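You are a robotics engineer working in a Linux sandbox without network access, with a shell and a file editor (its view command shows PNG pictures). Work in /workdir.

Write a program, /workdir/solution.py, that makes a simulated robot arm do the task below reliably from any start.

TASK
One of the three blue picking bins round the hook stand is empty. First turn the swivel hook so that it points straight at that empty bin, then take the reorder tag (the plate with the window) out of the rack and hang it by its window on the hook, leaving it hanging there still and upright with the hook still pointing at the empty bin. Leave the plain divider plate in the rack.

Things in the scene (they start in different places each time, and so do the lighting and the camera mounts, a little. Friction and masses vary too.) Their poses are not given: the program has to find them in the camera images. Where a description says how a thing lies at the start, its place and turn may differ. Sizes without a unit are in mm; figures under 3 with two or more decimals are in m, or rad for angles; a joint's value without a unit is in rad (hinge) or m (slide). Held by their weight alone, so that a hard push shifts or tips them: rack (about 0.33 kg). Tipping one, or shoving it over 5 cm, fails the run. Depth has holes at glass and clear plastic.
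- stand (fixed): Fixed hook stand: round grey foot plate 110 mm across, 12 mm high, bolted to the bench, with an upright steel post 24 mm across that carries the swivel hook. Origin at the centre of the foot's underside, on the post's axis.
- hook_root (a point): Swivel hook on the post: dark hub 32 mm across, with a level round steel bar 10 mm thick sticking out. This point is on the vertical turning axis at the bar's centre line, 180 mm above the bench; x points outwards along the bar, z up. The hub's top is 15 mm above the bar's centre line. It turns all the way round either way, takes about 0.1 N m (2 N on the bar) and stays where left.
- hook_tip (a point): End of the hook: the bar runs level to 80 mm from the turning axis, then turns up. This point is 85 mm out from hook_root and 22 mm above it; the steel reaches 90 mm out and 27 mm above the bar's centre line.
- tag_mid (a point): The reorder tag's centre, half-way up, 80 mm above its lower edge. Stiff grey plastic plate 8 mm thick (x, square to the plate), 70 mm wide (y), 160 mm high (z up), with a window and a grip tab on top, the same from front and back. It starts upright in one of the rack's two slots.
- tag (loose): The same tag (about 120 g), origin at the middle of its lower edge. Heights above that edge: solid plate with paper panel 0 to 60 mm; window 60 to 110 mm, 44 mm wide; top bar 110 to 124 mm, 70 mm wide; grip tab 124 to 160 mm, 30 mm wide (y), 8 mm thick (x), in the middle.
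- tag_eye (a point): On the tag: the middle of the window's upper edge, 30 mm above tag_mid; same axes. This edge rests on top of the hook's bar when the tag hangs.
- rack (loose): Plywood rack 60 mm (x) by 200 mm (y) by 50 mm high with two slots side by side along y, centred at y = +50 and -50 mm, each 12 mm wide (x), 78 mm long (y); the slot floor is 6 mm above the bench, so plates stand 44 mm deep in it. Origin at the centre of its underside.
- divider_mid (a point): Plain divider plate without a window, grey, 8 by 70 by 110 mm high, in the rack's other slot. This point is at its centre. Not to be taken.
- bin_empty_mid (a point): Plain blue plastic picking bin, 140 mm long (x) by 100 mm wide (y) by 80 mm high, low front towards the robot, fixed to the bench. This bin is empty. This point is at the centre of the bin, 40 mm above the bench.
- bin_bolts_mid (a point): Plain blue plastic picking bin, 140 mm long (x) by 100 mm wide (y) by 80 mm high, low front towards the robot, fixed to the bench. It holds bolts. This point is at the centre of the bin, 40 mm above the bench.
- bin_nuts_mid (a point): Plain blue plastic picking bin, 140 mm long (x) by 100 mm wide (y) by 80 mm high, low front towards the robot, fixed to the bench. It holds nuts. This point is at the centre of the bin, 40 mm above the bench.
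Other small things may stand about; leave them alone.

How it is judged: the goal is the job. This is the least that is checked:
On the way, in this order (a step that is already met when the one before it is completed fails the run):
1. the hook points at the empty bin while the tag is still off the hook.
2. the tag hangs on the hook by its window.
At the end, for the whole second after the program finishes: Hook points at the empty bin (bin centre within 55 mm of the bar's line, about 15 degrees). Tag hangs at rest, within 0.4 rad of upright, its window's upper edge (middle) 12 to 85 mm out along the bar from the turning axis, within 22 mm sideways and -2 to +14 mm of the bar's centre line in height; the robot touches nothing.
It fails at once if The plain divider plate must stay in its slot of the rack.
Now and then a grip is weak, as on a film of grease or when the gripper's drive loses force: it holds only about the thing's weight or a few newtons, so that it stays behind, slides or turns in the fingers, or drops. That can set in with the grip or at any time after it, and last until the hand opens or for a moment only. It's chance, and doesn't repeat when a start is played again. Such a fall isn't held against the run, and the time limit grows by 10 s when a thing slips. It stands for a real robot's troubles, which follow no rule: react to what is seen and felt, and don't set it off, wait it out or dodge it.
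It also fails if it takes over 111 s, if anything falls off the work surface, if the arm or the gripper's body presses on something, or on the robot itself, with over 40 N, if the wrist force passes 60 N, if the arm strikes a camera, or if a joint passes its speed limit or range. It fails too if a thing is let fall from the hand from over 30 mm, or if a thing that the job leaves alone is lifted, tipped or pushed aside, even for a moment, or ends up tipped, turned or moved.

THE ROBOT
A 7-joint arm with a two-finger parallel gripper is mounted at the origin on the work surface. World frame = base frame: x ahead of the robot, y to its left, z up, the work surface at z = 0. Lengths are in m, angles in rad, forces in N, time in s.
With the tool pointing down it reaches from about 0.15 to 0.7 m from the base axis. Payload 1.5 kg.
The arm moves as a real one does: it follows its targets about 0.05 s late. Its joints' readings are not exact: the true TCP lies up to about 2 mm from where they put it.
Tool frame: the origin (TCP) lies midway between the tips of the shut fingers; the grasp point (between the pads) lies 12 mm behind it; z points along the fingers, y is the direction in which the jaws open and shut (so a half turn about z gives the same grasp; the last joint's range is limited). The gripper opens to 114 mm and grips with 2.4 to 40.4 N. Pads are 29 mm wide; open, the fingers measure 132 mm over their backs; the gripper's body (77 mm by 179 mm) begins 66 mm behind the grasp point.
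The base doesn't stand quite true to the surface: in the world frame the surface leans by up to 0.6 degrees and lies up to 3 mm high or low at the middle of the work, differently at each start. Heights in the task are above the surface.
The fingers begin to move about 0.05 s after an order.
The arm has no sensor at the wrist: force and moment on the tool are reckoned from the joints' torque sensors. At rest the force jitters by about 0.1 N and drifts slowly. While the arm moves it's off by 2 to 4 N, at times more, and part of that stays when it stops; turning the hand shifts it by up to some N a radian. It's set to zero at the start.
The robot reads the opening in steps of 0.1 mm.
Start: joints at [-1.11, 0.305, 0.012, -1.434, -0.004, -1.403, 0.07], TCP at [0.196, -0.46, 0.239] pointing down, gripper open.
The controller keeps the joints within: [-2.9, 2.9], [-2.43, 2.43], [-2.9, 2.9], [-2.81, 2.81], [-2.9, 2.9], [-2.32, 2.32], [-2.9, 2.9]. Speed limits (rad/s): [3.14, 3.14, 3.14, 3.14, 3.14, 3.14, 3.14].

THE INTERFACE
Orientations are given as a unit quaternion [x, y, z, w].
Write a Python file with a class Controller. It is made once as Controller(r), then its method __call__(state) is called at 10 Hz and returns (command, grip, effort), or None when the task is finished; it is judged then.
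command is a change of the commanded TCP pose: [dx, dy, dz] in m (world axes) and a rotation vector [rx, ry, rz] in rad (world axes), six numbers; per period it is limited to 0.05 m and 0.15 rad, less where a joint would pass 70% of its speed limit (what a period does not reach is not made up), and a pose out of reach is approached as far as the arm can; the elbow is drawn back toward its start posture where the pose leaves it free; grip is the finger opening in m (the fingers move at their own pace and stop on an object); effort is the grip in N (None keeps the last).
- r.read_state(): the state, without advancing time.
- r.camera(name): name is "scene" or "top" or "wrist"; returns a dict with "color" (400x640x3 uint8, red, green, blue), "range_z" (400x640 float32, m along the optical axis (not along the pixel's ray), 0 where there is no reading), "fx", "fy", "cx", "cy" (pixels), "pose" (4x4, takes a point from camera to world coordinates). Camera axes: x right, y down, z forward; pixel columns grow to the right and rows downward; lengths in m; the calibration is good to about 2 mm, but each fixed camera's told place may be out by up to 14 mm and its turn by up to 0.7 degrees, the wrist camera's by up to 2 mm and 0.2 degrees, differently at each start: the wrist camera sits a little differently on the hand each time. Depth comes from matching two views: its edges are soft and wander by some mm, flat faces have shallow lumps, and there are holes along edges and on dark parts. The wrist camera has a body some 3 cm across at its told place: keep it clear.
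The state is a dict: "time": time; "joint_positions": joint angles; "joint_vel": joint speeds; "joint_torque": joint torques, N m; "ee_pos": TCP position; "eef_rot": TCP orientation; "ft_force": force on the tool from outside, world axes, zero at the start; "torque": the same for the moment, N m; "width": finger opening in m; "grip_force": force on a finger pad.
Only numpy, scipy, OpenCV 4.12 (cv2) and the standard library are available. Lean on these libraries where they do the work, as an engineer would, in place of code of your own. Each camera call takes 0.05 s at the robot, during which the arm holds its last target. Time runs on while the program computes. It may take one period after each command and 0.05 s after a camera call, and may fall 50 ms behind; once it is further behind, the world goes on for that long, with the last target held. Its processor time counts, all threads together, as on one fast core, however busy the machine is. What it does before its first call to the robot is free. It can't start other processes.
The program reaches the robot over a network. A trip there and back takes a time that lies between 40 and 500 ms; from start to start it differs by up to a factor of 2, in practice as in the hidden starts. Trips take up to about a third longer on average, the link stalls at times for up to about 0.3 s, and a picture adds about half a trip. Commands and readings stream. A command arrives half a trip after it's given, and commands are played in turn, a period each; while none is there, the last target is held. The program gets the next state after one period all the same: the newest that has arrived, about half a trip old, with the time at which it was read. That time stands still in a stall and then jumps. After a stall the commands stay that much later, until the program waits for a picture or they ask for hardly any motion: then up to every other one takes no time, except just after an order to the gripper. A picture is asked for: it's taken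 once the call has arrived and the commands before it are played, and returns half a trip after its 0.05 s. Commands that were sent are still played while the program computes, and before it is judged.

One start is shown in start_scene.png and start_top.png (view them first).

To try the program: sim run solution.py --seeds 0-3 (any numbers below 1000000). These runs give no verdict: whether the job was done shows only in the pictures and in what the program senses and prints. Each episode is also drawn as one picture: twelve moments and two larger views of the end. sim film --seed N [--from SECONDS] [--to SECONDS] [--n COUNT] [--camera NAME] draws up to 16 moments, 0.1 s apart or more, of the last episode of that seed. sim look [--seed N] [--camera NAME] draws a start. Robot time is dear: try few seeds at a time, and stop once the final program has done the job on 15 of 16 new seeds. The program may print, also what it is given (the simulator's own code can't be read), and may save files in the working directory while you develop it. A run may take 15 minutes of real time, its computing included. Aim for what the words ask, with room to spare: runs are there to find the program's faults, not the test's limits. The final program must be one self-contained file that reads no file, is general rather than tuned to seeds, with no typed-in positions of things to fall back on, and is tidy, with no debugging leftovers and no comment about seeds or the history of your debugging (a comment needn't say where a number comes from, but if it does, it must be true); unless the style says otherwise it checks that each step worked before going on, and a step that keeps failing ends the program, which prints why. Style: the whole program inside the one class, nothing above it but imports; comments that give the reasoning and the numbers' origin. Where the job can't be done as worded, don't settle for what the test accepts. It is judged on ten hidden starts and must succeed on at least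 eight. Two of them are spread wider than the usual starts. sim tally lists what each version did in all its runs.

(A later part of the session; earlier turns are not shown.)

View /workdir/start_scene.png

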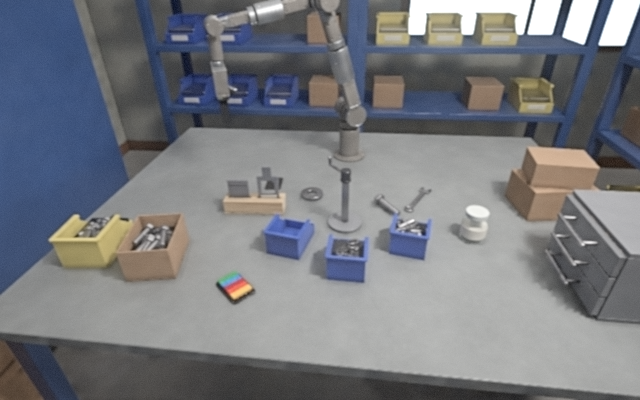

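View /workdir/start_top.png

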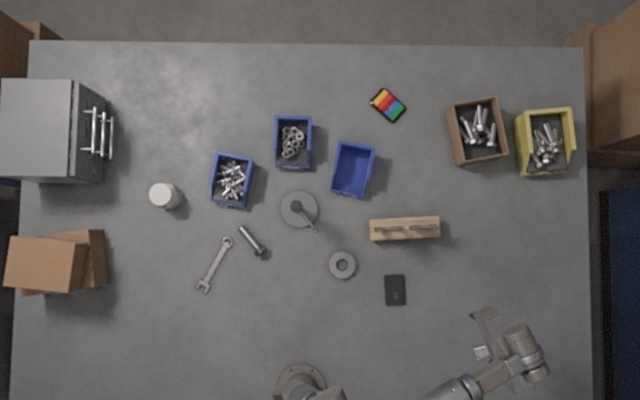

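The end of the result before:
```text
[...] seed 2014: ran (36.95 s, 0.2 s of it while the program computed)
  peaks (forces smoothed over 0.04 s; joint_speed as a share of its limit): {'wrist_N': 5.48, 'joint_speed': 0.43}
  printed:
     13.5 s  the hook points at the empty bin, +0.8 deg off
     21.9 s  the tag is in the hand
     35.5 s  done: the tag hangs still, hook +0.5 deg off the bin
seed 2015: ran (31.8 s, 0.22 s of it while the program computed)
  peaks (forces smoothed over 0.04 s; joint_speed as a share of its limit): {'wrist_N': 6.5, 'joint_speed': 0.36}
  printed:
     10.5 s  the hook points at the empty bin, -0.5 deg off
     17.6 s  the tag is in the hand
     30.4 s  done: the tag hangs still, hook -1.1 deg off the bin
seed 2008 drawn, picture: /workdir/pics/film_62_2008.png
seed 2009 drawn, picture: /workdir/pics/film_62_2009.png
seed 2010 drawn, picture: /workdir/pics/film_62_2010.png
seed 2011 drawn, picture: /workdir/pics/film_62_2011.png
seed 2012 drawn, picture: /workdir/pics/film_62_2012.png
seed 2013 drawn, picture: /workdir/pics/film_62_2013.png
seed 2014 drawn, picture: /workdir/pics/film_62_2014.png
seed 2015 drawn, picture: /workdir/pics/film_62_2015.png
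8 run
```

```bash
cd /workdir && ls pics/*_20[01]?.png && python3 -c "
import cv2,glob,numpy as np
fs=sorted(glob.glob('pics/film_*_20[01]?.png'),key=lambda f:int(f[-8:-4]))
print(len(fs))
ims=[]
for f in fs:
    im=cv2.imread(f)[675:]
    cv2.putText(im,f[-8:-4],(10,60),0,1,(0,0,255),2)
    ims.append(im)
print(ims[0].shape)
for k in range(4):
    cv2.imwrite(f'/tmp/m{k}.png',np.vstack(ims[4*k:4*k+4]))
"; sim tally | tail -60
```

```text
pics/film_54_2000.png
pics/film_54_2001.png
pics/film_54_2002.png
pics/film_54_2003.png
pics/film_54_2004.png
pics/film_54_2005.png
pics/film_54_2006.png
pics/film_54_2007.png
pics/film_62_2008.png
pics/film_62_2009.png
pics/film_62_2010.png
pics/film_62_2011.png
pics/film_62_2012.png
pics/film_62_2013.png
pics/film_62_2014.png
pics/film_62_2015.png
16
(450, 1200, 3)
versions 1-10: 22 runs
version 11, dev_B2.py: 3 runs, on seeds 15-17; peak wrist force 8 N, highest fall 81 mm, largest shift of a thing to be left alone 0 mm
version 12, dev_C.py: 3 runs, on seeds 11,18-19; peak wrist force 12 N, highest fall 83 mm, largest shift of a thing to be left alone 0 mm
version 13, dev_B2.py: 1 runs, on seeds 15; peak wrist force 6 N, highest fall 77 mm, largest shift of a thing to be left alone 0 mm
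version 14, dev_E.py: 1 runs, on seeds 20; peak wrist force 7 N, highest fall 0 mm, largest shift of a thing to be left alone 3 mm
version 15, dev_S.py: 3 runs, on seeds 21-23; peak wrist force 7 N, highest fall 68 mm, largest shift of a thing to be left alone 2 mm
version 16, dev_N.py: 1 runs, on seeds 19; peak wrist force 7 N, highest fall 0 mm, largest shift of a thing to be left alone 0 mm
version 17, dev_L.py: 1 runs, on seeds 271; peak wrist force 5 N, highest fall 0 mm, largest shift of a thing to be left alone 0 mm
version 18, dev_S.py: 1 runs, on seeds 21; peak wrist force 8 N, highest fall 52 mm, largest shift of a thing to be left alone 0 mm
version 19, solution.py: 8 runs, on seeds 1000-1007; peak wrist force 7 N, highest fall 0 mm, largest shift of a thing to be left alone 1 mm
version 20, dev_W.py: 1 runs, on seeds 24; peak wrist force 5 N, highest fall 0 mm, largest shift of a thing to be left alone 0 mm
version 21, dev_B.py: 1 runs, on seeds 25; peak wrist force 10 N, highest fall 56 mm, largest shift of a thing to be left alone 9 mm
version 22, solution.py as it stands: 16 runs, on seeds 2000-2015; peak wrist force 8 N, highest fall 0 mm, largest shift of a thing to be left alone 65 mm
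```

```bash
cd /workdir && sim tally --help 2>&1 | head -20; sim --help 2>&1 | head -40; sim tally | head -20; ls
```

View /tmp/m0.png

View /tmp/m1.png

View /tmp/m2.png

View /tmp/m3.png

```text
usage: sim tally [-h] [program]

positional arguments:
  program

options:
  -h, --help  show this help message and exit
usage: sim [-h] {run,look,film,tally} ...

positional arguments:
  {run,look,film,tally}

options:
  -h, --help            show this help message and exit
versions 1-10: 22 runs
version 11, dev_B2.py: 3 runs, on seeds 15-17; peak wrist force 8 N, highest fall 81 mm, largest shift of a thing to be left alone 0 mm
version 12, dev_C.py: 3 runs, on seeds 11,18-19; peak wrist force 12 N, highest fall 83 mm, largest shift of a thing to be left alone 0 mm
version 13, dev_B2.py: 1 runs, on seeds 15; peak wrist force 6 N, highest fall 77 mm, largest shift of a thing to be left alone 0 mm
version 14, dev_E.py: 1 runs, on seeds 20; peak wrist force 7 N, highest fall 0 mm, largest shift of a thing to be left alone 3 mm
version 15, dev_S.py: 3 runs, on seeds 21-23; peak wrist force 7 N, highest fall 68 mm, largest shift of a thing to be left alone 2 mm
version 16, dev_N.py: 1 runs, on seeds 19; peak wrist force 7 N, highest fall 0 mm, largest shift of a thing to be left alone 0 mm
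version 17, dev_L.py: 1 runs, on seeds 271; peak wrist force 5 N, highest fall 0 mm, largest shift of a thing to be left alone 0 mm
version 18, dev_S.py: 1 runs, on seeds 21; peak wrist force 8 N, highest fall 52 mm, largest shift of a thing to be left alone 0 mm
version 19, solution.py: 8 runs, on seeds 1000-1007; peak wrist force 7 N, highest fall 0 mm, largest shift of a thing to be left alone 1 mm
version 20, dev_W.py: 1 runs, on seeds 24; peak wrist force 5 N, highest fall 0 mm, largest shift of a thing to be left alone 0 mm
version 21, dev_B.py: 1 runs, on seeds 25; peak wrist force 10 N, highest fall 56 mm, largest shift of a thing to be left alone 9 mm
version 22, solution.py as it stands: 16 runs, on seeds 2000-2015; peak wrist force 8 N, highest fall 0 mm, largest shift of a thing to be left alone 65 mm
coarse.py
data
dev.py
dev_A.py
dev_B.py
dev_B2.py
dev_C.py
dev_D.py
dev_E.py
dev_L.py
dev_N.py
dev_S.py
dev_W.py
ed.py
fit0.py
go.sh
inj.py
kin.py
looks.txt
m.png
m1.png
m2.png
m3.png
off.py
pics
probe.py
rec.py
showrec.py
solution.py
start_scene.png
start_top.png
t1.py
t10.py
t11.py
t12.py
t2.py
t3.py
t4.py
t5.py
t6.py
t7.py
t8.py
t9.py
util.py
v1.py
v2.py
```

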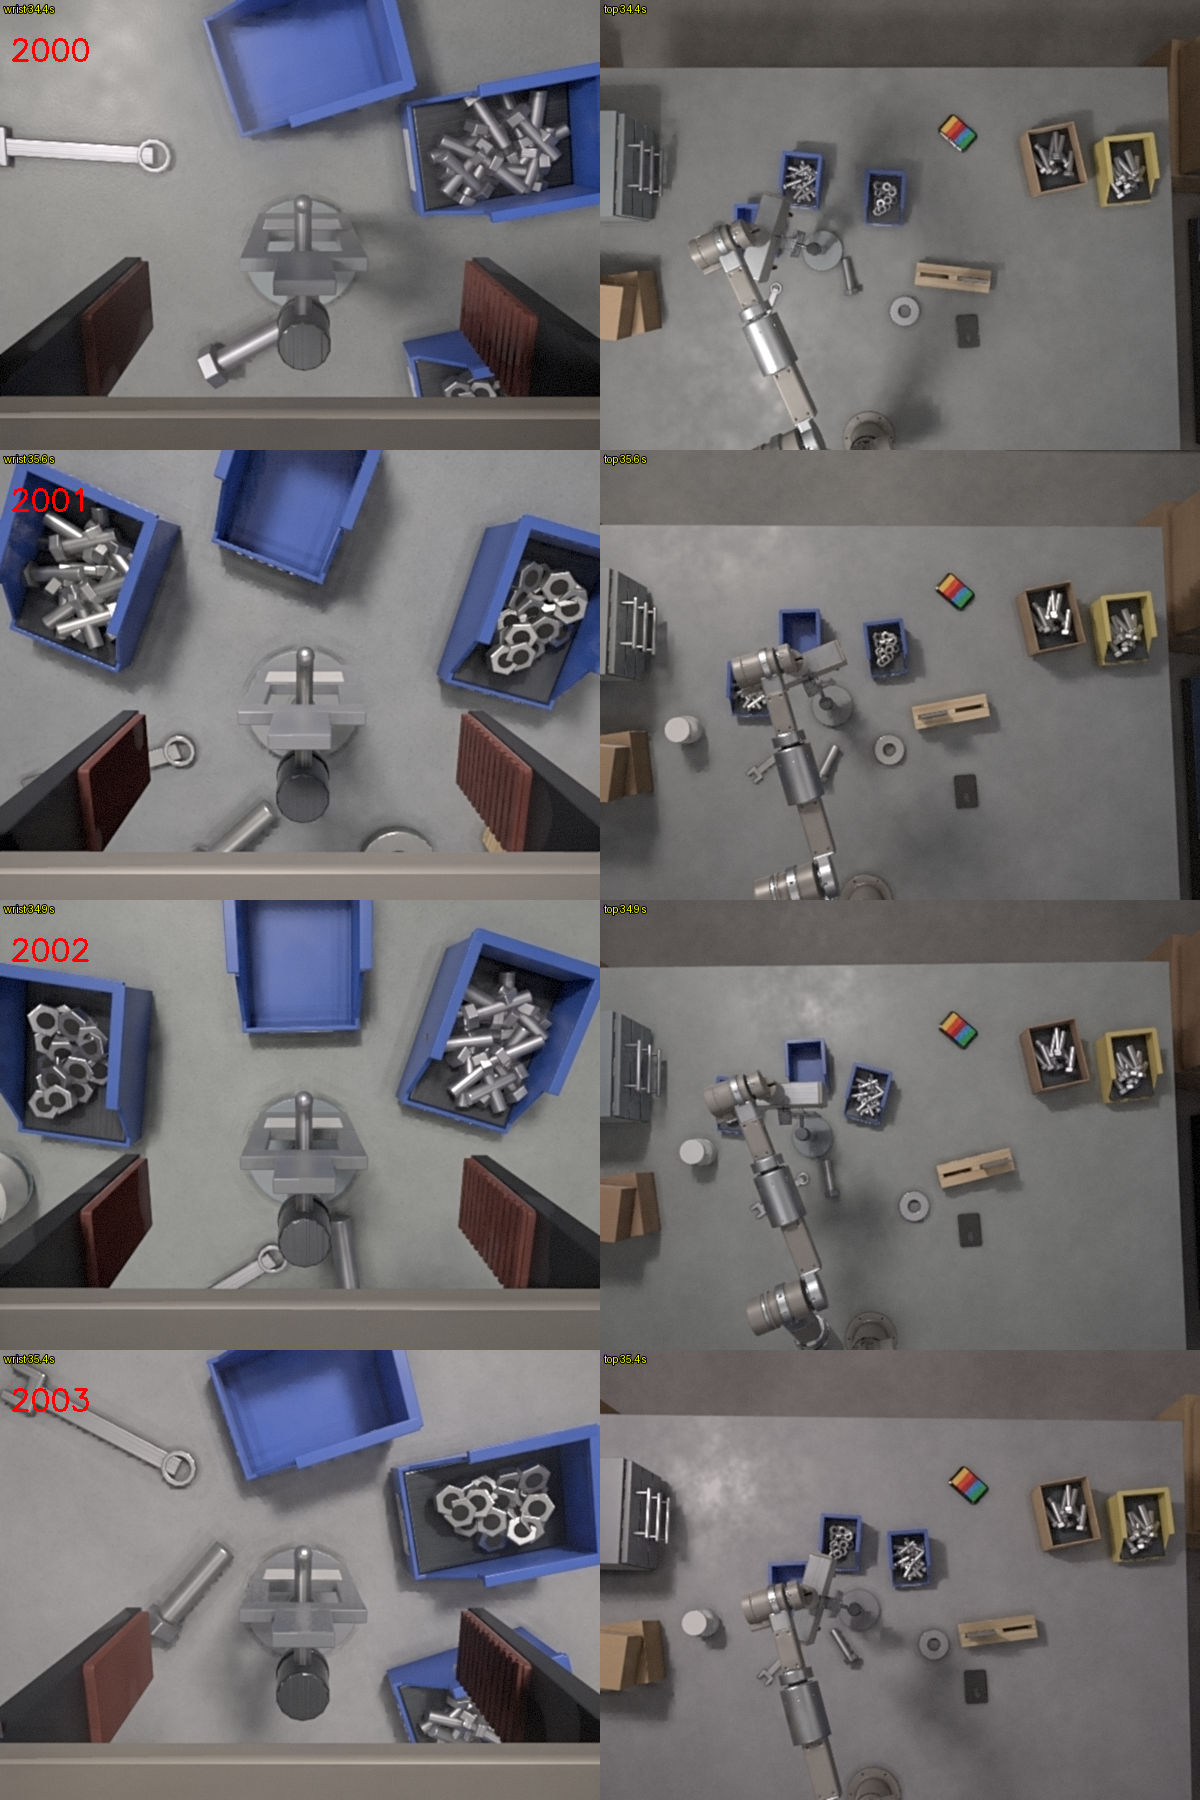

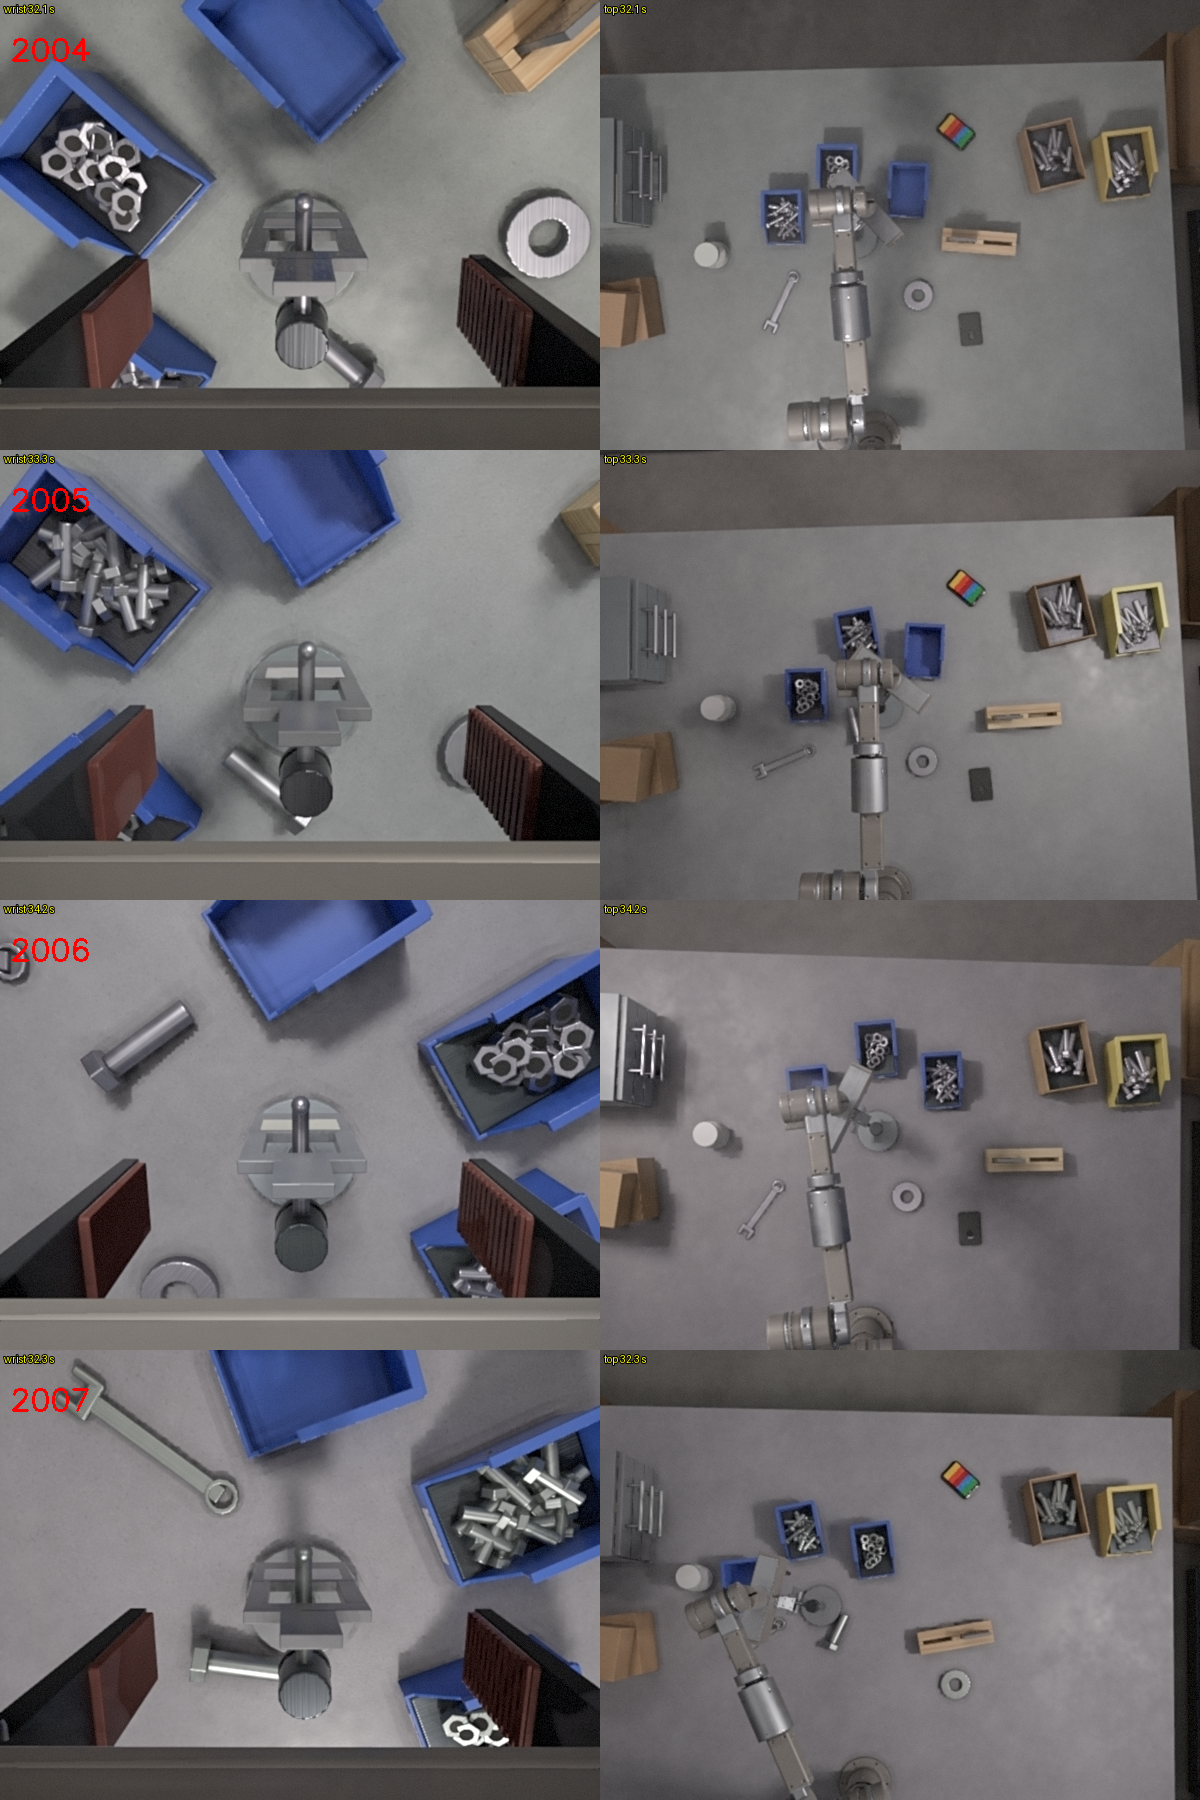

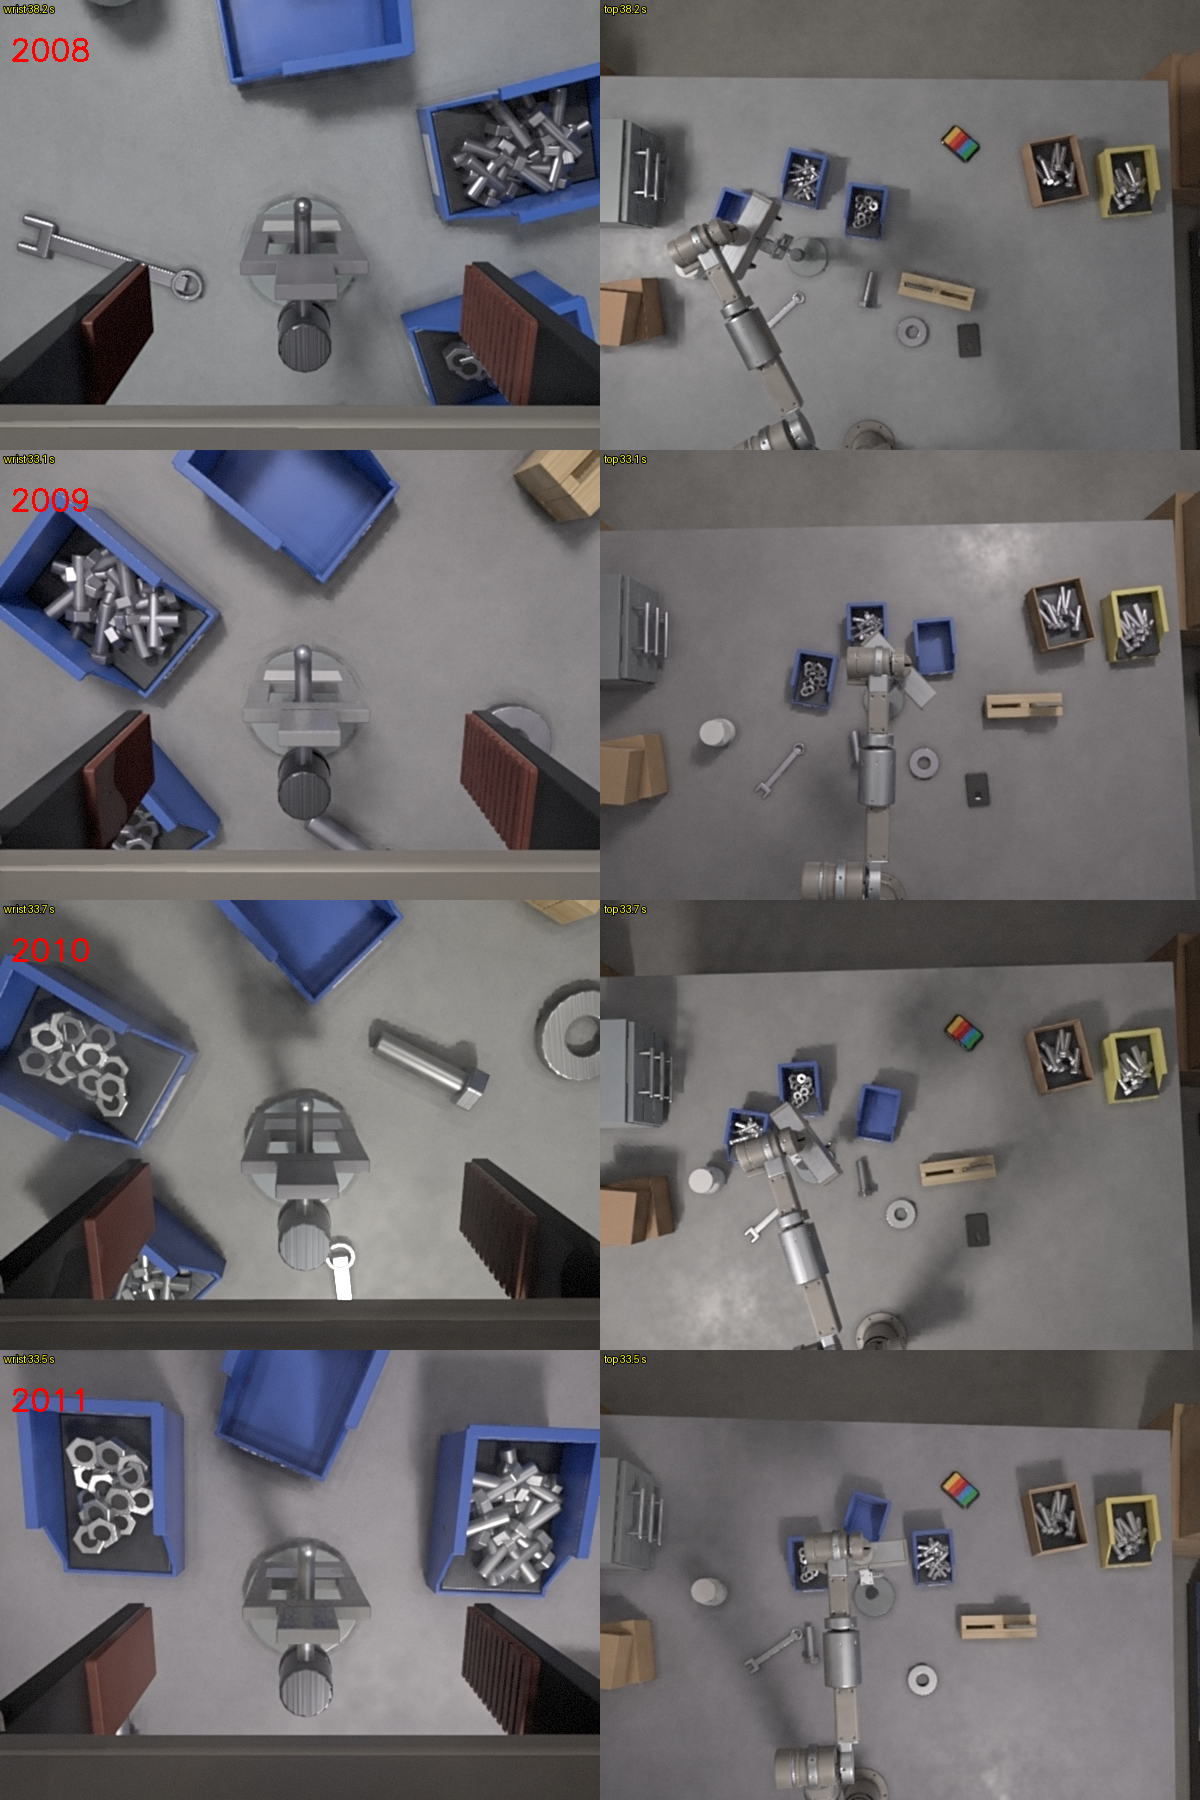

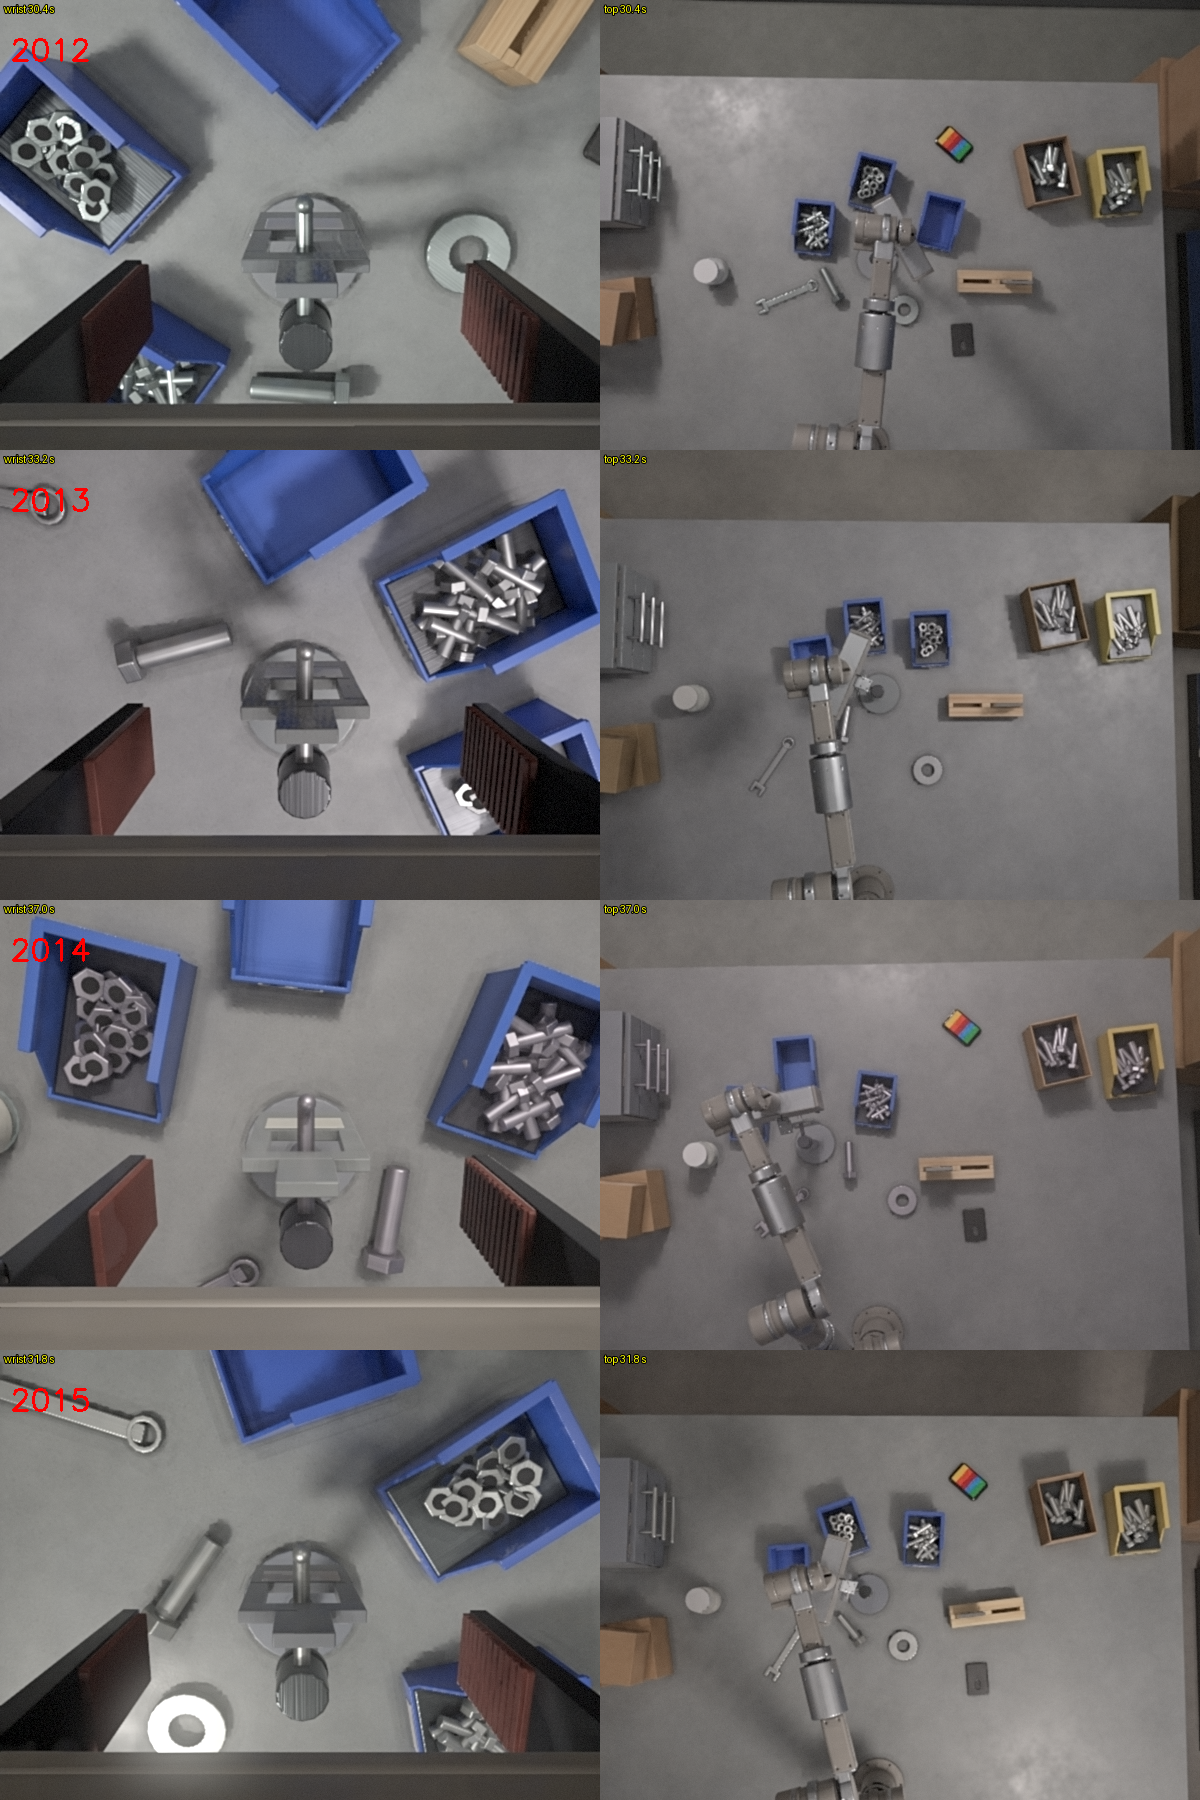

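```bash
cd /workdir && sim film --help; sim look --help; sim film --seed 2000 --n 2 --camera top; sim look --seed 2000 --camera top
```

```bash
cd /workdir && cat solution.py | sed -n 1,620p
```

```text
usage: sim film [-h] [--seed SEED] [--from START] [--to STOP] [--n N]
                [--camera CAMERA]

options:
  -h, --help       show this help message and exit
  --seed SEED
  --from START
  --to STOP
  --n N
  --camera CAMERA
usage: sim look [-h] [--seed SEED] [--camera CAMERA]

options:
  -h, --help       show this help message and exit
  --seed SEED
  --camera CAMERA
picture: /workdir/pics/part_2_2000.png
picture: /workdir/pics/look_89.png
```

```text
from itertools import product

import cv2
import numpy as np
from scipy import ndimage
from scipy.optimize import least_squares
from scipy.spatial import cKDTree
from scipy.spatial.transform import Rotation


class Controller:
    """Turns the swivel hook to the empty bin and hangs the reorder tag on it.

    The fixed cameras are told up to some 30 mm wrong at the bench, so they only say where to
    look. Whatever is touched is measured by fitting its known shape to the wrist camera's depth.

    The hook is pushed round with the shut fingers. The tag is held by the two narrow edges of its
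    tab: that centres it between the fingers and lets the wrist camera see its face in the hand.
    A tag that slips out is searched for, stood upright on the bench and taken again from above.

    The job is one generator that yields a command per period. Poses are 4x4 matrices, with the
    task's axes for tag, hook and rack; a "grasp" is the tool's pose in the tag's frame.
    """

    # Sizes from the task.
    EYE = 0.110             # window's upper edge above the tag's lower edge
    TAG_HEIGHT = 0.160
    TAB_WIDTH = 0.030
    TAG_WIDTH = 0.070
    THICKNESS = 0.008
    RAIL_WIDTH = 0.013      # the strips beside the window,
    RAIL_AT = 0.0285        # and their middles
    BAR_RADIUS = 0.005
    HALF_PAD = 0.0145
    FULL_OPENING = 0.114

    # The arm's links, fitted to its own joint and TCP readings.
    SHOULDER, UPPER_ARM, FOREARM, HAND = 0.202, 0.4384, 0.3718, 0.3193

    GRIP_AT = 0.130         # fingertips 6 mm above the tag's shoulders, 30 mm of tab between the pads
    GRIP_FORCE = 20.0       # ample for 1.2 N of weight, yet the tag gives before the wrist is overloaded
    FIRM_FORCE = 40.0       # a lying tag pulls on the pads with about 0.1 N m
    HANG_AT = 0.050         # middle of the level part of the bar
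    THREAD_FROM = 0.112     # 18 mm between the tag's face and the end of the steel
    THREAD_EYE = 0.037      # the 50 mm window passes the 32 mm hook with 10 mm above and 8 mm below
    SAFE_HEIGHT = 0.27      # fingertips clear of the hook and of a tag hanging on it (0.235)
    AIM_TOLERANCE = np.radians(3)
    EASY_ELBOW = 0.65       # a bend that leaves about 40 mm of reach in hand
    CELL = 0.003            # grid on which a fallen tag's outline is matched

    def __init__(self, r):
        self.robot = r
        self.state = None
        self.target = None                  # where the commands sent so far put the tool
        self.jaws = 0.0
        self.effort = self.GRIP_FORCE
        self.mount = None                   # the wrist camera's told pose on the tool
        self.camera_error = np.zeros(3)     # and by how much its place is out, in tool axes
        self.bench = self.bin = self.rack = self.hook = None
        self.tall_things = None             # x, y and height above the bench, from the top camera
        self.views = []                     # the same from each wide wrist picture
        self.templates = list(self.outline_templates())
        self.job = self.run()

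    def __call__(self, state):
        self.state = state
        try:
            command = next(self.job, None)
        except RuntimeError as reason:
            self.say(f"giving up: {reason}")
            return None
        return None if command is None else (command, self.jaws, self.effort)

    def say(self, text):
        print(f"{self.state['time']:5.1f} s  {text}")

    # ------------------------------------------------------------------ the job

    def run(self):
        """Looks where the tag is and does what that calls for, until it hangs well."""
        self.target = self.tool()
        self.mount = np.linalg.inv(self.target) @ self.robot.camera("wrist")["pose"]
        yield from self.survey()
        yield from self.aim_hook()
        view = self.view_of(self.rack)
        for _ in range(10):
            tag = yield from self.search(view)
            aimed = abs(self.aim_error()) < 2 * self.AIM_TOLERANCE
            if self.on_hook(tag):
                tag, view = (yield from self.at_rest(tag)), self.hook_view()
                if tag is None:
                    continue
                if not self.hangs_well(tag):
                    view = yield from self.hang(tag)
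                elif not aimed:
                    yield from self.aim_hook(1.5 * self.AIM_TOLERANCE, radius=0.082)    # outside the tag
                    view = self.hook_view()
                else:
                    self.say(f"done: the tag hangs still, hook {np.degrees(self.aim_error()):+.1f} deg off the bin")
                    return
            elif self.tilt(tag) > 0.2 or self.under_hook(tag):
                view = yield from self.recover(tag)
            elif not aimed:
                yield from self.aim_hook()
                view = self.view_of(tag)
            else:
                view = yield from self.hang(tag)
        raise RuntimeError("the tag does not hang on the hook after ten steps")

    def survey(self):
        """Finds bin, stand and rack from above, then measures hook and bin with the wrist camera."""
        for _ in range(3):
            top = self.picture("top")
            centre = self.find_empty_bin(top)
            if centre is None:
                continue
            post, self.rack = self.find_post(top, centre), self.find_rack(top)
            if post is None or self.rack is None:       # the dark hub, say, may leave only a hole in the depth
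                scene = self.picture("scene")
                post = self.find_post(scene, centre) if post is None else post
                self.rack = self.find_rack(scene) if self.rack is None else self.rack
            if post is not None and self.rack is not None:
                break
        else:
            raise RuntimeError("the fixed cameras do not show the empty bin, the stand and the rack")

        # The picture's long side lies from hub to bin, and both show beyond the fingertips.
        aim = self.heading(centre - post)
        yaw = self.across(aim, post)
        for height in (0.34, 0.38, 0.31):
            view = self.down(post + 0.06 * self.ray(aim) - 0.04 * self.ray(yaw) + [0, 0, height], yaw)
            self.calibrate_on_fingers((yield from self.look_from(view)))
            shot = yield from self.look()
            self.bench = self.bench_plane(shot)
            self.hook, self.bin = self.find_hook(shot["points"], post), self.find_empty_bin(shot)
            if self.hook is not None and self.bin is not None and np.linalg.norm(self.bin - centre) < 0.06:
                break
        else:
            raise RuntimeError("the wrist camera does not show the hook and the empty bin")
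        self.remember(shot)

        # The bin, seen by both cameras, tells how far the top camera is out.
        shift = self.bin - centre
        self.rack[:3, 3] += shift
        height = self.height(self.bench_plane(top), top["xyz"])
        tall = top["valid"] & (height > 0.03) & (height < 0.25)
        self.tall_things = np.c_[top["xyz"][tall][:, :2], height[tall]] + shift

    # ----------------------------------------------------------------- the hook

    def aim_error(self):
        return self.wrap(self.heading(self.bin - self.hook[:3, 3]) - self.heading(self.hook[:3, 0]))

    def aim_hook(self, tolerance=AIM_TOLERANCE, radius=0.055):
        yield from self.turn_hook(self.heading(self.bin - self.hook[:3, 3]), tolerance, radius)
        self.say(f"the hook points at the empty bin, {np.degrees(self.aim_error()):+.1f} deg off")

    def turn_hook(self, goal, tolerance, radius=0.055):
        """Pushes the bar round with the shut fingers, which pass between hub and upturned end.

        The hand keeps its yaw, so a half turn costs the last joint no range; the yaw is such that
        the fingers' flat side lies against the bar at the end. What a push misses by is added to
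        the next one, since most of it is a steady error between camera and fingers.
        """
        lead, yaw = 0.0, self.across(goal, self.hook[:3, 3])
        for _ in range(4):
            root, now = self.hook[:3, 3], self.heading(self.hook[:3, 0])
            turn = self.wrap(goal - now)
            if abs(turn) < tolerance:
                return
            sense = np.sign(turn)
            # The fingers come down with 9 mm between the bar and their corner, 18 mm from the TCP.
            first = now - sense * np.arcsin(0.032 / radius)
            last = now + turn + lead - sense * np.arcsin((self.HALF_PAD + self.BAR_RADIUS) / radius)
            arc = [self.down(root + radius * self.ray(a) - [0, 0, 0.012], yaw) for a in np.linspace(first, last, 25)]
            self.jaws = 0.0
            yield from self.travel(self.raised(self.SAFE_HEIGHT), self.lifted(arc[0], 0.08))
            yield from self.look()
            if (yield from self.move(arc[0], speed=0.12, force=12)):
                yield from self.move(*arc, speed=0.07, force=15)
            yield from self.wait(0.2)
            clear = self.pose(-sense * 0.008 * self.ray(goal + np.pi / 2)) @ self.target
            view = self.down(root + 0.035 * self.ray(goal) - 0.05 * self.ray(yaw) + [0, 0, 0.085], yaw)
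            yield from self.travel(clear, self.lifted(clear, 0.085), view, speed=0.18)
            hook = self.find_hook((yield from self.look())["points"], root)
            if hook is None:
                raise RuntimeError("lost sight of the hook")
            self.hook = hook
            miss = self.wrap(goal - self.heading(hook[:3, 0]))
            lead += miss if abs(miss) < 0.15 else 0.0
        if abs(miss) > 2 * tolerance:
            raise RuntimeError("the hook does not turn where it is pushed")

    def across(self, direction, place):
        """A yaw square to a direction: the one nearer the present yaw, if the last joint allows it."""
        azimuth, now = self.heading(place), self.heading(self.target[:3, 0])
        yaw = now + self.wrap(direction + np.pi / 2 - now, np.pi)
        return yaw if abs(self.wrap(yaw - azimuth)) < 1.9 else yaw + np.pi

    def eye_on_hook(self, tag):
        return self.local(self.hook, self.world(tag, [0, 0, self.EYE]))

    def on_hook(self, tag):
        """Whether the bar passes through the window."""
        out, side, up = self.eye_on_hook(tag)
        return 0.01 < out < 0.095 and abs(side) < 0.024 and -0.005 < up < 0.048 and self.tilt(tag) < 0.7

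    def hangs_well(self, tag):
        """The task's limits, drawn in by more than the measurement's error."""
        out, side, up = self.eye_on_hook(tag)
        return 0.018 < out < 0.078 and abs(side) < 0.013 and 0.001 < up < 0.011 and self.tilt(tag) < 0.25

    def under_hook(self, tag):
        """Whether the hook is in the way of the hand, or of lifting the tag."""
        out, side, _ = self.local(self.hook, self.world(tag, [[0, 0, z] for z in np.linspace(0, 0.16, 9)])).T
        return bool(np.any((out > 0) & (out < 0.1) & (np.abs(side) < 0.05)))

    # ---------------------------------------------------------- hanging the tag

    def hang(self, tag):
        """Takes an upright tag and leaves it on the bar. Returns where to look for it next."""
        threaded = self.on_hook(tag)
        grasp = self.down((0, 0, self.GRIP_AT), 0)
        self.effort = self.GRIP_FORCE
        grasp = yield from self.pick(self.outward(tag, np.pi / 2), grasp, self.TAB_WIDTH + 0.026)
        if grasp is None:
            return self.view_of(tag)
        self.say("the tag is in the hand")
        if threaded:
            yield from self.move(self.eye_at(self.HANG_AT, 0.025, grasp), speed=0.05, turn=0.4, force=10)
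        else:
            grasp = yield from self.thread(grasp)
        if grasp is not None:
            yield from self.move(self.eye_at(self.HANG_AT, self.BAR_RADIUS, grasp), speed=0.04, force=8)
            yield from self.wait(0.2)
            yield from self.release()
        return self.hook_view() if np.linalg.norm((self.target - self.hook)[:2, 3]) < 0.11 else None

    def pick(self, tag, grasp, opening):
        """Grips the tag and lifts it a little as a trial. Returns the grasp as seen, or None."""
        def backed(distance):
            return self.backed(tag @ grasp, distance)

        self.jaws = opening
        yield from self.travel(self.drawn_in(self.above(backed(0.065), self.target[2, 3])), backed(0.065))
        closer = self.refine_tag((yield from self.look()), tag)
        tag = tag if closer is None else closer
        if not (yield from self.move(backed(0.04), backed(0), speed=0.08, force=10)):
            self.say("the fingers met something on the way to the tag")
            yield from self.move(backed(0.065), speed=0.08, force=40)
            return None
        yield from self.wait(0.2)
        self.jaws = 0.0
        yield from self.wait(0.6)

        # 20 mm leaves the tag in its slot, and between the pads if it stays behind.
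        trial = 0.020
        yield from self.move(self.lifted(self.target, trial), speed=0.08, force=25)
        shot = yield from self.look()
        held = self.lifted(tag, trial)
        if not self.edge_on(grasp):
            held = self.refine_tag(shot, held)
        came_along = held is not None and np.linalg.norm((self.grasp_on(shot, held) - grasp)[:3, 3]) < 0.008
        if came_along and self.holding() and self.state["grip_force"] > self.effort / 2:
            return self.grasp_on(shot, held)
        self.say("the grip does not hold: letting go to grip again")
        if self.holding():
            risen = trial if held is None else np.clip((held - tag)[2, 3], 0, trial)
            yield from self.move(self.lifted(self.target, -risen), speed=0.04, force=8)
            self.jaws = opening
            yield from self.wait(0.5)
        yield from self.move(backed(0.065), speed=0.12, force=40)
        return None

    def eye_at(self, out, up, grasp):
        """The tool pose that holds the tag with its eye so far out along the bar and above it.

        The tag is upright, unless that would stretch the arm: leaning its top towards the hub
        brings the wrist 16 mm nearer for every 0.05 rad.
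        """
        for lean in (0, 0.05, 0.1, 0.15, 0.2):
            eye = self.outward(self.hook @ self.pose((out, 0, up), pitch=-lean), 2.4)
            tool = eye @ self.pose((0, 0, -self.EYE)) @ grasp
            if self.posture(tool)[1] > self.EASY_ELBOW:
                break
        return tool

    def thread(self, grasp):
        """Carries the tag round the post and passes its window over the hook's end."""
        ready = self.eye_at(self.THREAD_FROM, self.THREAD_EYE, grasp)
        for _ in range(4):
            yield from self.carry(ready)
            _, grasp = yield from self.regard(grasp)
            if grasp is None:
                return None
            if self.tilt(grasp) < np.pi - 0.3:      # swung too far between the pads
                break
            ready = self.eye_at(self.THREAD_FROM, self.THREAD_EYE, grasp)
            if np.linalg.norm((ready - self.target)[:3, 3]) > 0.02:
< truncated lines 300-358 >
...elf.holding():
                tag = self.tag_in_hand(shot, grasp, floor)
                if tag is not None:
                    return shot, self.grasp_on(shot, tag)
        raise RuntimeError("the hand holds something that does not look like the tag")

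    def grasp_on(self, shot, tag):
        """The grasp on a measured tag. The pads square and centre its edges better than the camera can tell."""
        grasp = np.linalg.inv(tag) @ shot["tool"]
        if abs(grasp[1, 1]) > np.cos(0.1):
            y, z = np.array([0, np.sign(grasp[1, 1]), 0]), grasp[:3, 2] * [1, 0, 1]
            z /= np.linalg.norm(z)
            grasp[:3, :3] = np.c_[np.cross(y, z), y, z]
            grasp[1, 3] = self.RAIL_AT * np.round(grasp[1, 3] / self.RAIL_AT)
        return grasp

    def release(self):
        """Opens gradually, so that the tag is not jolted, and backs off along the fingers."""
        width = self.state["width"] if self.holding() else self.TAB_WIDTH
        for gap in (0.001, 0.004, 0.012, 0.026, 0.026, 0.026):
            self.jaws = width + gap
            yield np.zeros(6)
        yield from self.travel(self.backed(self.target, 0.06), speed=0.12)

    def at_rest(self, tag):
        """The hanging tag's pose once it stays the same over three more pictures, or None."""
        still = 0
        for attempt in range(15):
            yield from self.wait(0.1 * (attempt % 3))       # uneven, so as not to keep step with a swing
            shot = yield from self.look()
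            before, tag = tag, self.find_upright_tag(shot)
            if tag is None or not self.on_hook(tag):
                break
            # Fits of a resting tag scatter by about 0.01 rad.
            still = still + 1 if np.linalg.norm((tag - before)[:3, 2]) < 0.025 else 0
            if still == 3:
                return tag
        return None

    # ------------------------------------------------------------ a dropped tag

    def view_of(self, thing):
        """A tool pose from which the camera sees the face of an upright tag standing at a pose."""
        yaw = self.heading(self.outward(thing, np.pi / 2)[:3, 0])
        place = thing[:3, 3] + 0.015 * self.ray(yaw)
        place[2] = max(self.SAFE_HEIGHT, place[2] + self.TAG_HEIGHT + 0.05)
        return self.down(place, yaw)

    def hook_view(self):
        return self.view_of(self.hook @ self.pose((self.HANG_AT, 0, -self.EYE)))

    def wide_view(self, place, offset=(0, 0), slanted=False):
        """A high tool pose, offset outwards and sideways from a place and looking down or at it."""
        axes = self.pose(yaw=self.heading(place))
        shift = self.world(axes, [*offset, 0])
        spot = place[:2] + shift[:2]
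        view = self.down([*spot * max(1.0, 0.25 / np.linalg.norm(spot)), 0.32], self.heading(spot))
        if slanted:
            view[:3, :3] = cv2.Rodrigues(np.cross([0, 0, 1], shift) / 0.35)[0] @ view[:3, :3]
        return view

    def search(self, view):
        """Returns the tag's pose, looking from the given view first and then widely round about."""
        last = (self.tool() if view is None else view)[:3, 3]
        by_hook = np.linalg.norm((last - self.hook[:3, 3])[:2]) < 0.25
        # A wide view covers about 0.7 by 0.4 m, and a falling tag ends within some 0.2 m. The
        # slanted ones are for a tag that has come to rest on an edge.
        views = [self.wide_view(last), self.wide_view(last, (-0.14, 0), True), self.wide_view(last, (0, 0.16), True),
                 self.wide_view(last, (0.13, 0)), self.wide_view(last, (0, -0.16), True),
                 self.wide_view(last, (-0.16, 0)), self.wide_view(last, (0, 0.25)), self.wide_view(last, (0, -0.25))]
        views = [spot for spot in views if self.posture(spot)[3] > 0.4]     # not with a straight wrist
        for spot in views if view is None else [view, *views]:
            shot = yield from self.look_from(spot, self.FULL_OPENING if spot is view else 0.0)
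            self.remember(shot)
            if by_hook:
                self.notice_hook(shot["points"])
            tag = self.find_upright_tag(shot)
            if tag is None:
                tag = self.find_lying_tag(shot)
            if tag is not None:
                if by_hook:
                    self.notice_hook(self.without_tag(shot["points"], tag))
                return tag
        raise RuntimeError("the tag is nowhere to be seen")

    def notice_hook(self, points):
        """A falling tag may knock the hook round. Small differences are the far view's own error."""
        hook = self.find_hook(points, self.hook[:3, 3])
        if hook is not None:
            turned, moved = np.linalg.norm((hook - self.hook)[:3, [0, 3]], axis=0)
            if moved < 0.01 and turned > self.AIM_TOLERANCE:
                self.hook[:3, :3] = hook[:3, :3]

    def recover(self, tag):
        """Picks up a fallen tag and stands it on the bench. Returns where to look for it next."""
        self.say(f"the tag has fallen and leans {np.degrees(self.tilt(tag)):.0f} deg from upright")
        centre = self.world(tag, [0, 0, 0.08])
        if self.under_hook(tag):
            bearing = self.heading(centre - self.hook[:3, 3])
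            side = np.sign(self.wrap(self.heading(self.hook[:3, 0]) - bearing))
            yield from self.turn_hook(bearing + side * 2.2, 0.3)

        # The surroundings, and the bench's height here, from straight above the tag.
        shot = yield from self.look_from(self.wide_view(centre, (-0.02, 0)))
        self.remember(shot)
        self.bench = self.bench_plane(shot)
        closer = self.refine_tag(shot, tag)
        if closer is not None:
            tag = closer
        elif abs(tag[2, 0]) > 0.5:      # its face should have shown from here, so it has moved
            return None

        # The tag goes up and then a little away from the post, to clear the hub if it leans there.
        away = self.pose(0.012 * self.ray(self.heading(centre - self.hook[:3, 3])) + [0, 0, 0.05])
        surroundings = self.surroundings(tag)
        for grasp, width in self.possible_grasps(tag, self.obstacles(shot["points"], tag, 0.005, 0.003)):
            plan = self.plan_standing(away @ tag @ grasp, grasp, surroundings)
            if plan is not None:
                break
        else:
            raise RuntimeError("the tag lies where the hand cannot get a grip on it")
        self.effort = self.FIRM_FORCE
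        lifted_out = away @ tag @ grasp
        grasp = yield from self.pick(tag, grasp, width + 0.018)
        if grasp is None:
            return None
        yield from self.move(self.lifted(self.target, 0.015), lifted_out, speed=0.1, force=15, carrying=True)
        view = yield from self.stand_up(grasp, *plan)
        if view is not None and abs(self.aim_error()) > 2 * self.AIM_TOLERANCE:
            yield from self.aim_hook()
        return view

    def stand_up(self, grasp, spot, path):
        """Stands the held tag on bare bench. It is 8 mm thick, so it must be upright within 3 deg."""
        yield from self.move(*path, speed=0.25, turn=0.9, carrying=True)
        for gap in (0.02, 0.008):
            _, grasp = yield from self.regard(grasp, floor=0.03)
            if grasp is None:
                return None
            yield from self.move(self.lifted(spot @ grasp, gap), speed=0.06, turn=0.4, carrying=True)
        # The height is known to some 5 mm. The arm is soft (about 1.5 N per mm, as measured), so it
        # is sent too low: by as much as it stays short, it presses, and that is taken back.
        self.effort = self.GRIP_FORCE
        for gap in (-0.005, -0.009, -0.013):
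            yield from self.move(self.lifted(spot @ grasp, gap), speed=0.015, force=8, carrying=True)
            sent = self.target[2, 3]
            yield from self.look()
            if self.target[2, 3] - sent > 0.0015:
                yield from self.move(self.lifted(self.target, self.target[2, 3] - sent), speed=0.015)
                yield from self.wait(0.3)
                break
        if not self.holding():
            return None
        if np.linalg.norm((self.target - spot @ grasp)[:3, 3]) > 0.018:
            raise RuntimeError("something is in the way of setting the tag down")
        yield from self.release()
        self.say("the tag is set down upright")
        return self.view_of(spot)

    def edge_grasps(self):
        """Yields (cost, grasp, width) for grasps across the tab, the whole plate or one of its rails.

        The fingers come from the tag's top end (slant 0), square to a face (slant 90 deg) or in
        between, so that the hand is never below level once the tag is upright.
        """
        holds = [(0.0, 0, 0.129, self.TAB_WIDTH), (0.4, 0, 0.094, self.TAG_WIDTH), (0.6, 0, 0.075, self.TAG_WIDTH),
                 (0.7, self.RAIL_AT, 0.076, self.RAIL_WIDTH), (0.7, -self.RAIL_AT, 0.076, self.RAIL_WIDTH)]
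        # The pad's leading corner goes a depth past the tag's middle plane: 2.5 mm is 1.5 mm short of
        # the bench under a flat tag. The pad's hold on the edge begins at the given height.
        depths, slants = (self.HALF_PAD, 0.008, 0.0025), np.radians(np.arange(0, 91, 15))
        for (cost, side, height, width), depth, slant in product(holds, depths, slants):
            if side and (depth > 0.01 or slant < 1.0):      # the finger would not fit the window
                continue
            half = self.HALF_PAD * np.sin(slant)
            rise = min((0.004 + depth) * np.tan(slant), 2 * half) - half
            tips = self.pose((self.HALF_PAD * np.cos(slant) - depth, side, height + rise), pitch=slant)
            for face, camera_side in product((0, np.pi), repeat=2):
                grasp = self.pose(yaw=face) @ tips @ self.down((0, 0, 0), camera_side)
                yield cost + 0.3 * slant - 20 * depth, grasp, width

    def face_grasps(self):
        """The same for a tag on its edge: grasps on both faces where the tab meets the top bar."""
        for slant, camera_side in product(np.radians(np.arange(-90, 91, 15)), (np.pi / 2, -np.pi / 2)):
            yield 0.6, self.pose((0, 0, 0.12), roll=slant) @ self.down((0, 0, 0), camera_side), self.THICKNESS

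    @staticmethod
    def edge_on(grasp):
        """With the pads on its faces the camera sees only the tag's edge, too little to measure it by."""
        return abs(grasp[0, 1]) > 0.7

    def possible_grasps(self, tag, obstacles):
        """Yields the grasps that the hand can get to freely, those with the most upright hand first."""
        options = [(cost + np.pi - self.tilt(tag @ grasp), grasp, width)
                   for cost, grasp, width in (*self.edge_grasps(), *self.face_grasps())]
        for _, grasp, width in sorted(options, key=lambda option: option[0]):
            tool, hand = tag @ grasp, self.hand_parts(width, width + 0.018)
            if self.tilt(tool) < np.pi - 1.0 or not self.reachable(tool) or not self.clear(tool, hand, obstacles):
                continue
            back = self.backed(tool, 0.065)
            over = self.drawn_in(self.above(back, self.SAFE_HEIGHT))
            poses = [self.lifted(tool, 0.03), *self.steps([tool, back, over], 0.2, 2)]
            if all(self.reachable(T) and self.clear(T, hand, obstacles) for T in poses):
                yield grasp, width

    def bare_spots(self):
        """Places where the wrist camera has seen nothing but bench for 50 mm all round."""
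        cell, size = 0.006, 300
        seen, taken = np.zeros((2, size, size), bool)
        for points in self.views:
            index = np.clip((points[:, :2] / cell + size / 2).astype(int), 0, size - 1) @ [size, 1]
            count = np.bincount(index, minlength=size ** 2).reshape(size, size)
            total = np.bincount(index, points[:, 2], size ** 2).reshape(size, size)
            seen |= count > 1
            taken |= (count > 1) & (np.abs(total) > 0.0028 * count)
        room = ndimage.distance_transform_edt(ndimage.binary_closing(seen) & ~taken) * cell
        spots = (np.argwhere(room[::5, ::5] > 0.05) * 5 + 0.5 - size / 2) * cell
        # The hook must be free to turn, and the standing tag easy to reach from above.
        reach = np.linalg.norm(spots, axis=1)
        spots = spots[(reach > 0.27) & (reach < 0.62) & (np.linalg.norm(spots - self.hook[:2, 3], axis=1) > 0.17)]
        return np.c_[spots, spots @ self.bench[:2] + self.bench[2]]

    def plan_standing(self, start, grasp, obstacles):
        """Returns the pose in which to stand the held tag and a free path to just above it, or None."""
        spots = self.bare_spots()
        turns = [self.pose(yaw=yaw) for yaw in np.arange(24) * np.pi / 12]
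        hand = self.hand_parts(0.0, self.TAG_WIDTH + 0.026)
        plate = [((0, 0, 0.08), (0.004, 0.035, 0.08), 0.012)]
        options = []
        for place, turn in product(self.thin(spots, 40), turns):
            spot = turn.copy()
            spot[:3, 3] = place
            tool = spot @ grasp
            if self.reachable(tool):
                spin = np.arccos(np.clip((np.trace(tool[:3, :3].T @ start[:3, :3]) - 1) / 2, -1, 1))
                strain = max(0.0, abs(self.posture(tool)[4]) - 2.2)     # the last joint near its stop
                options.append((4 * np.linalg.norm((tool - start)[:3, 3]) + spin + 2 * strain, spot))
        for _, spot in sorted(options, key=lambda option: option[0]):
            tool = spot @ grasp
            if not all(self.reachable(T) and self.clear(T, hand, obstacles) for T in (tool, self.backed(tool, 0.06))):
                continue
            # The climb from the start is not checked here: it begins among the things the tag lay by.
            for height in (0.22, 0.3, 0.39):
                path = [self.drawn_in(self.above(start, height)), self.above(tool, height), self.lifted(tool, 0.04)]
                if all(self.reachable(T) and self.clear(T, hand, obstacles)
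                       and self.clear(T @ np.linalg.inv(grasp), plate, obstacles) for T in self.steps(path, 0.2, 2)):
                    return spot, path
        return None

    def remember(self, shot):
        """Each picture is levelled on its own bench plane, as the camera's tilt error turns with the hand."""
        points = shot["points"]
        self.views.append(np.c_[points[:, :2], self.height(self.bench_plane(shot), points)])

    def surroundings(self, tag):
        """Obstacles from all pictures so far, coarse enough for planning a whole path."""
        points = np.vstack([*self.views, self.tall_things])
        points[:, 2] += points[:, :2] @ self.bench[:2] + self.bench[2]
        return self.obstacles(points, tag, 0.015, 0.008)

    def obstacles(self, points, tag, floor, voxel):
        """Points of all that stands on the bench, with the stand's hidden sides and without the tag."""
        points = points[self.height(self.bench, points) > floor]
        points = points[self.tag_distance(tag, points) > 0.003 + voxel / 2]
```

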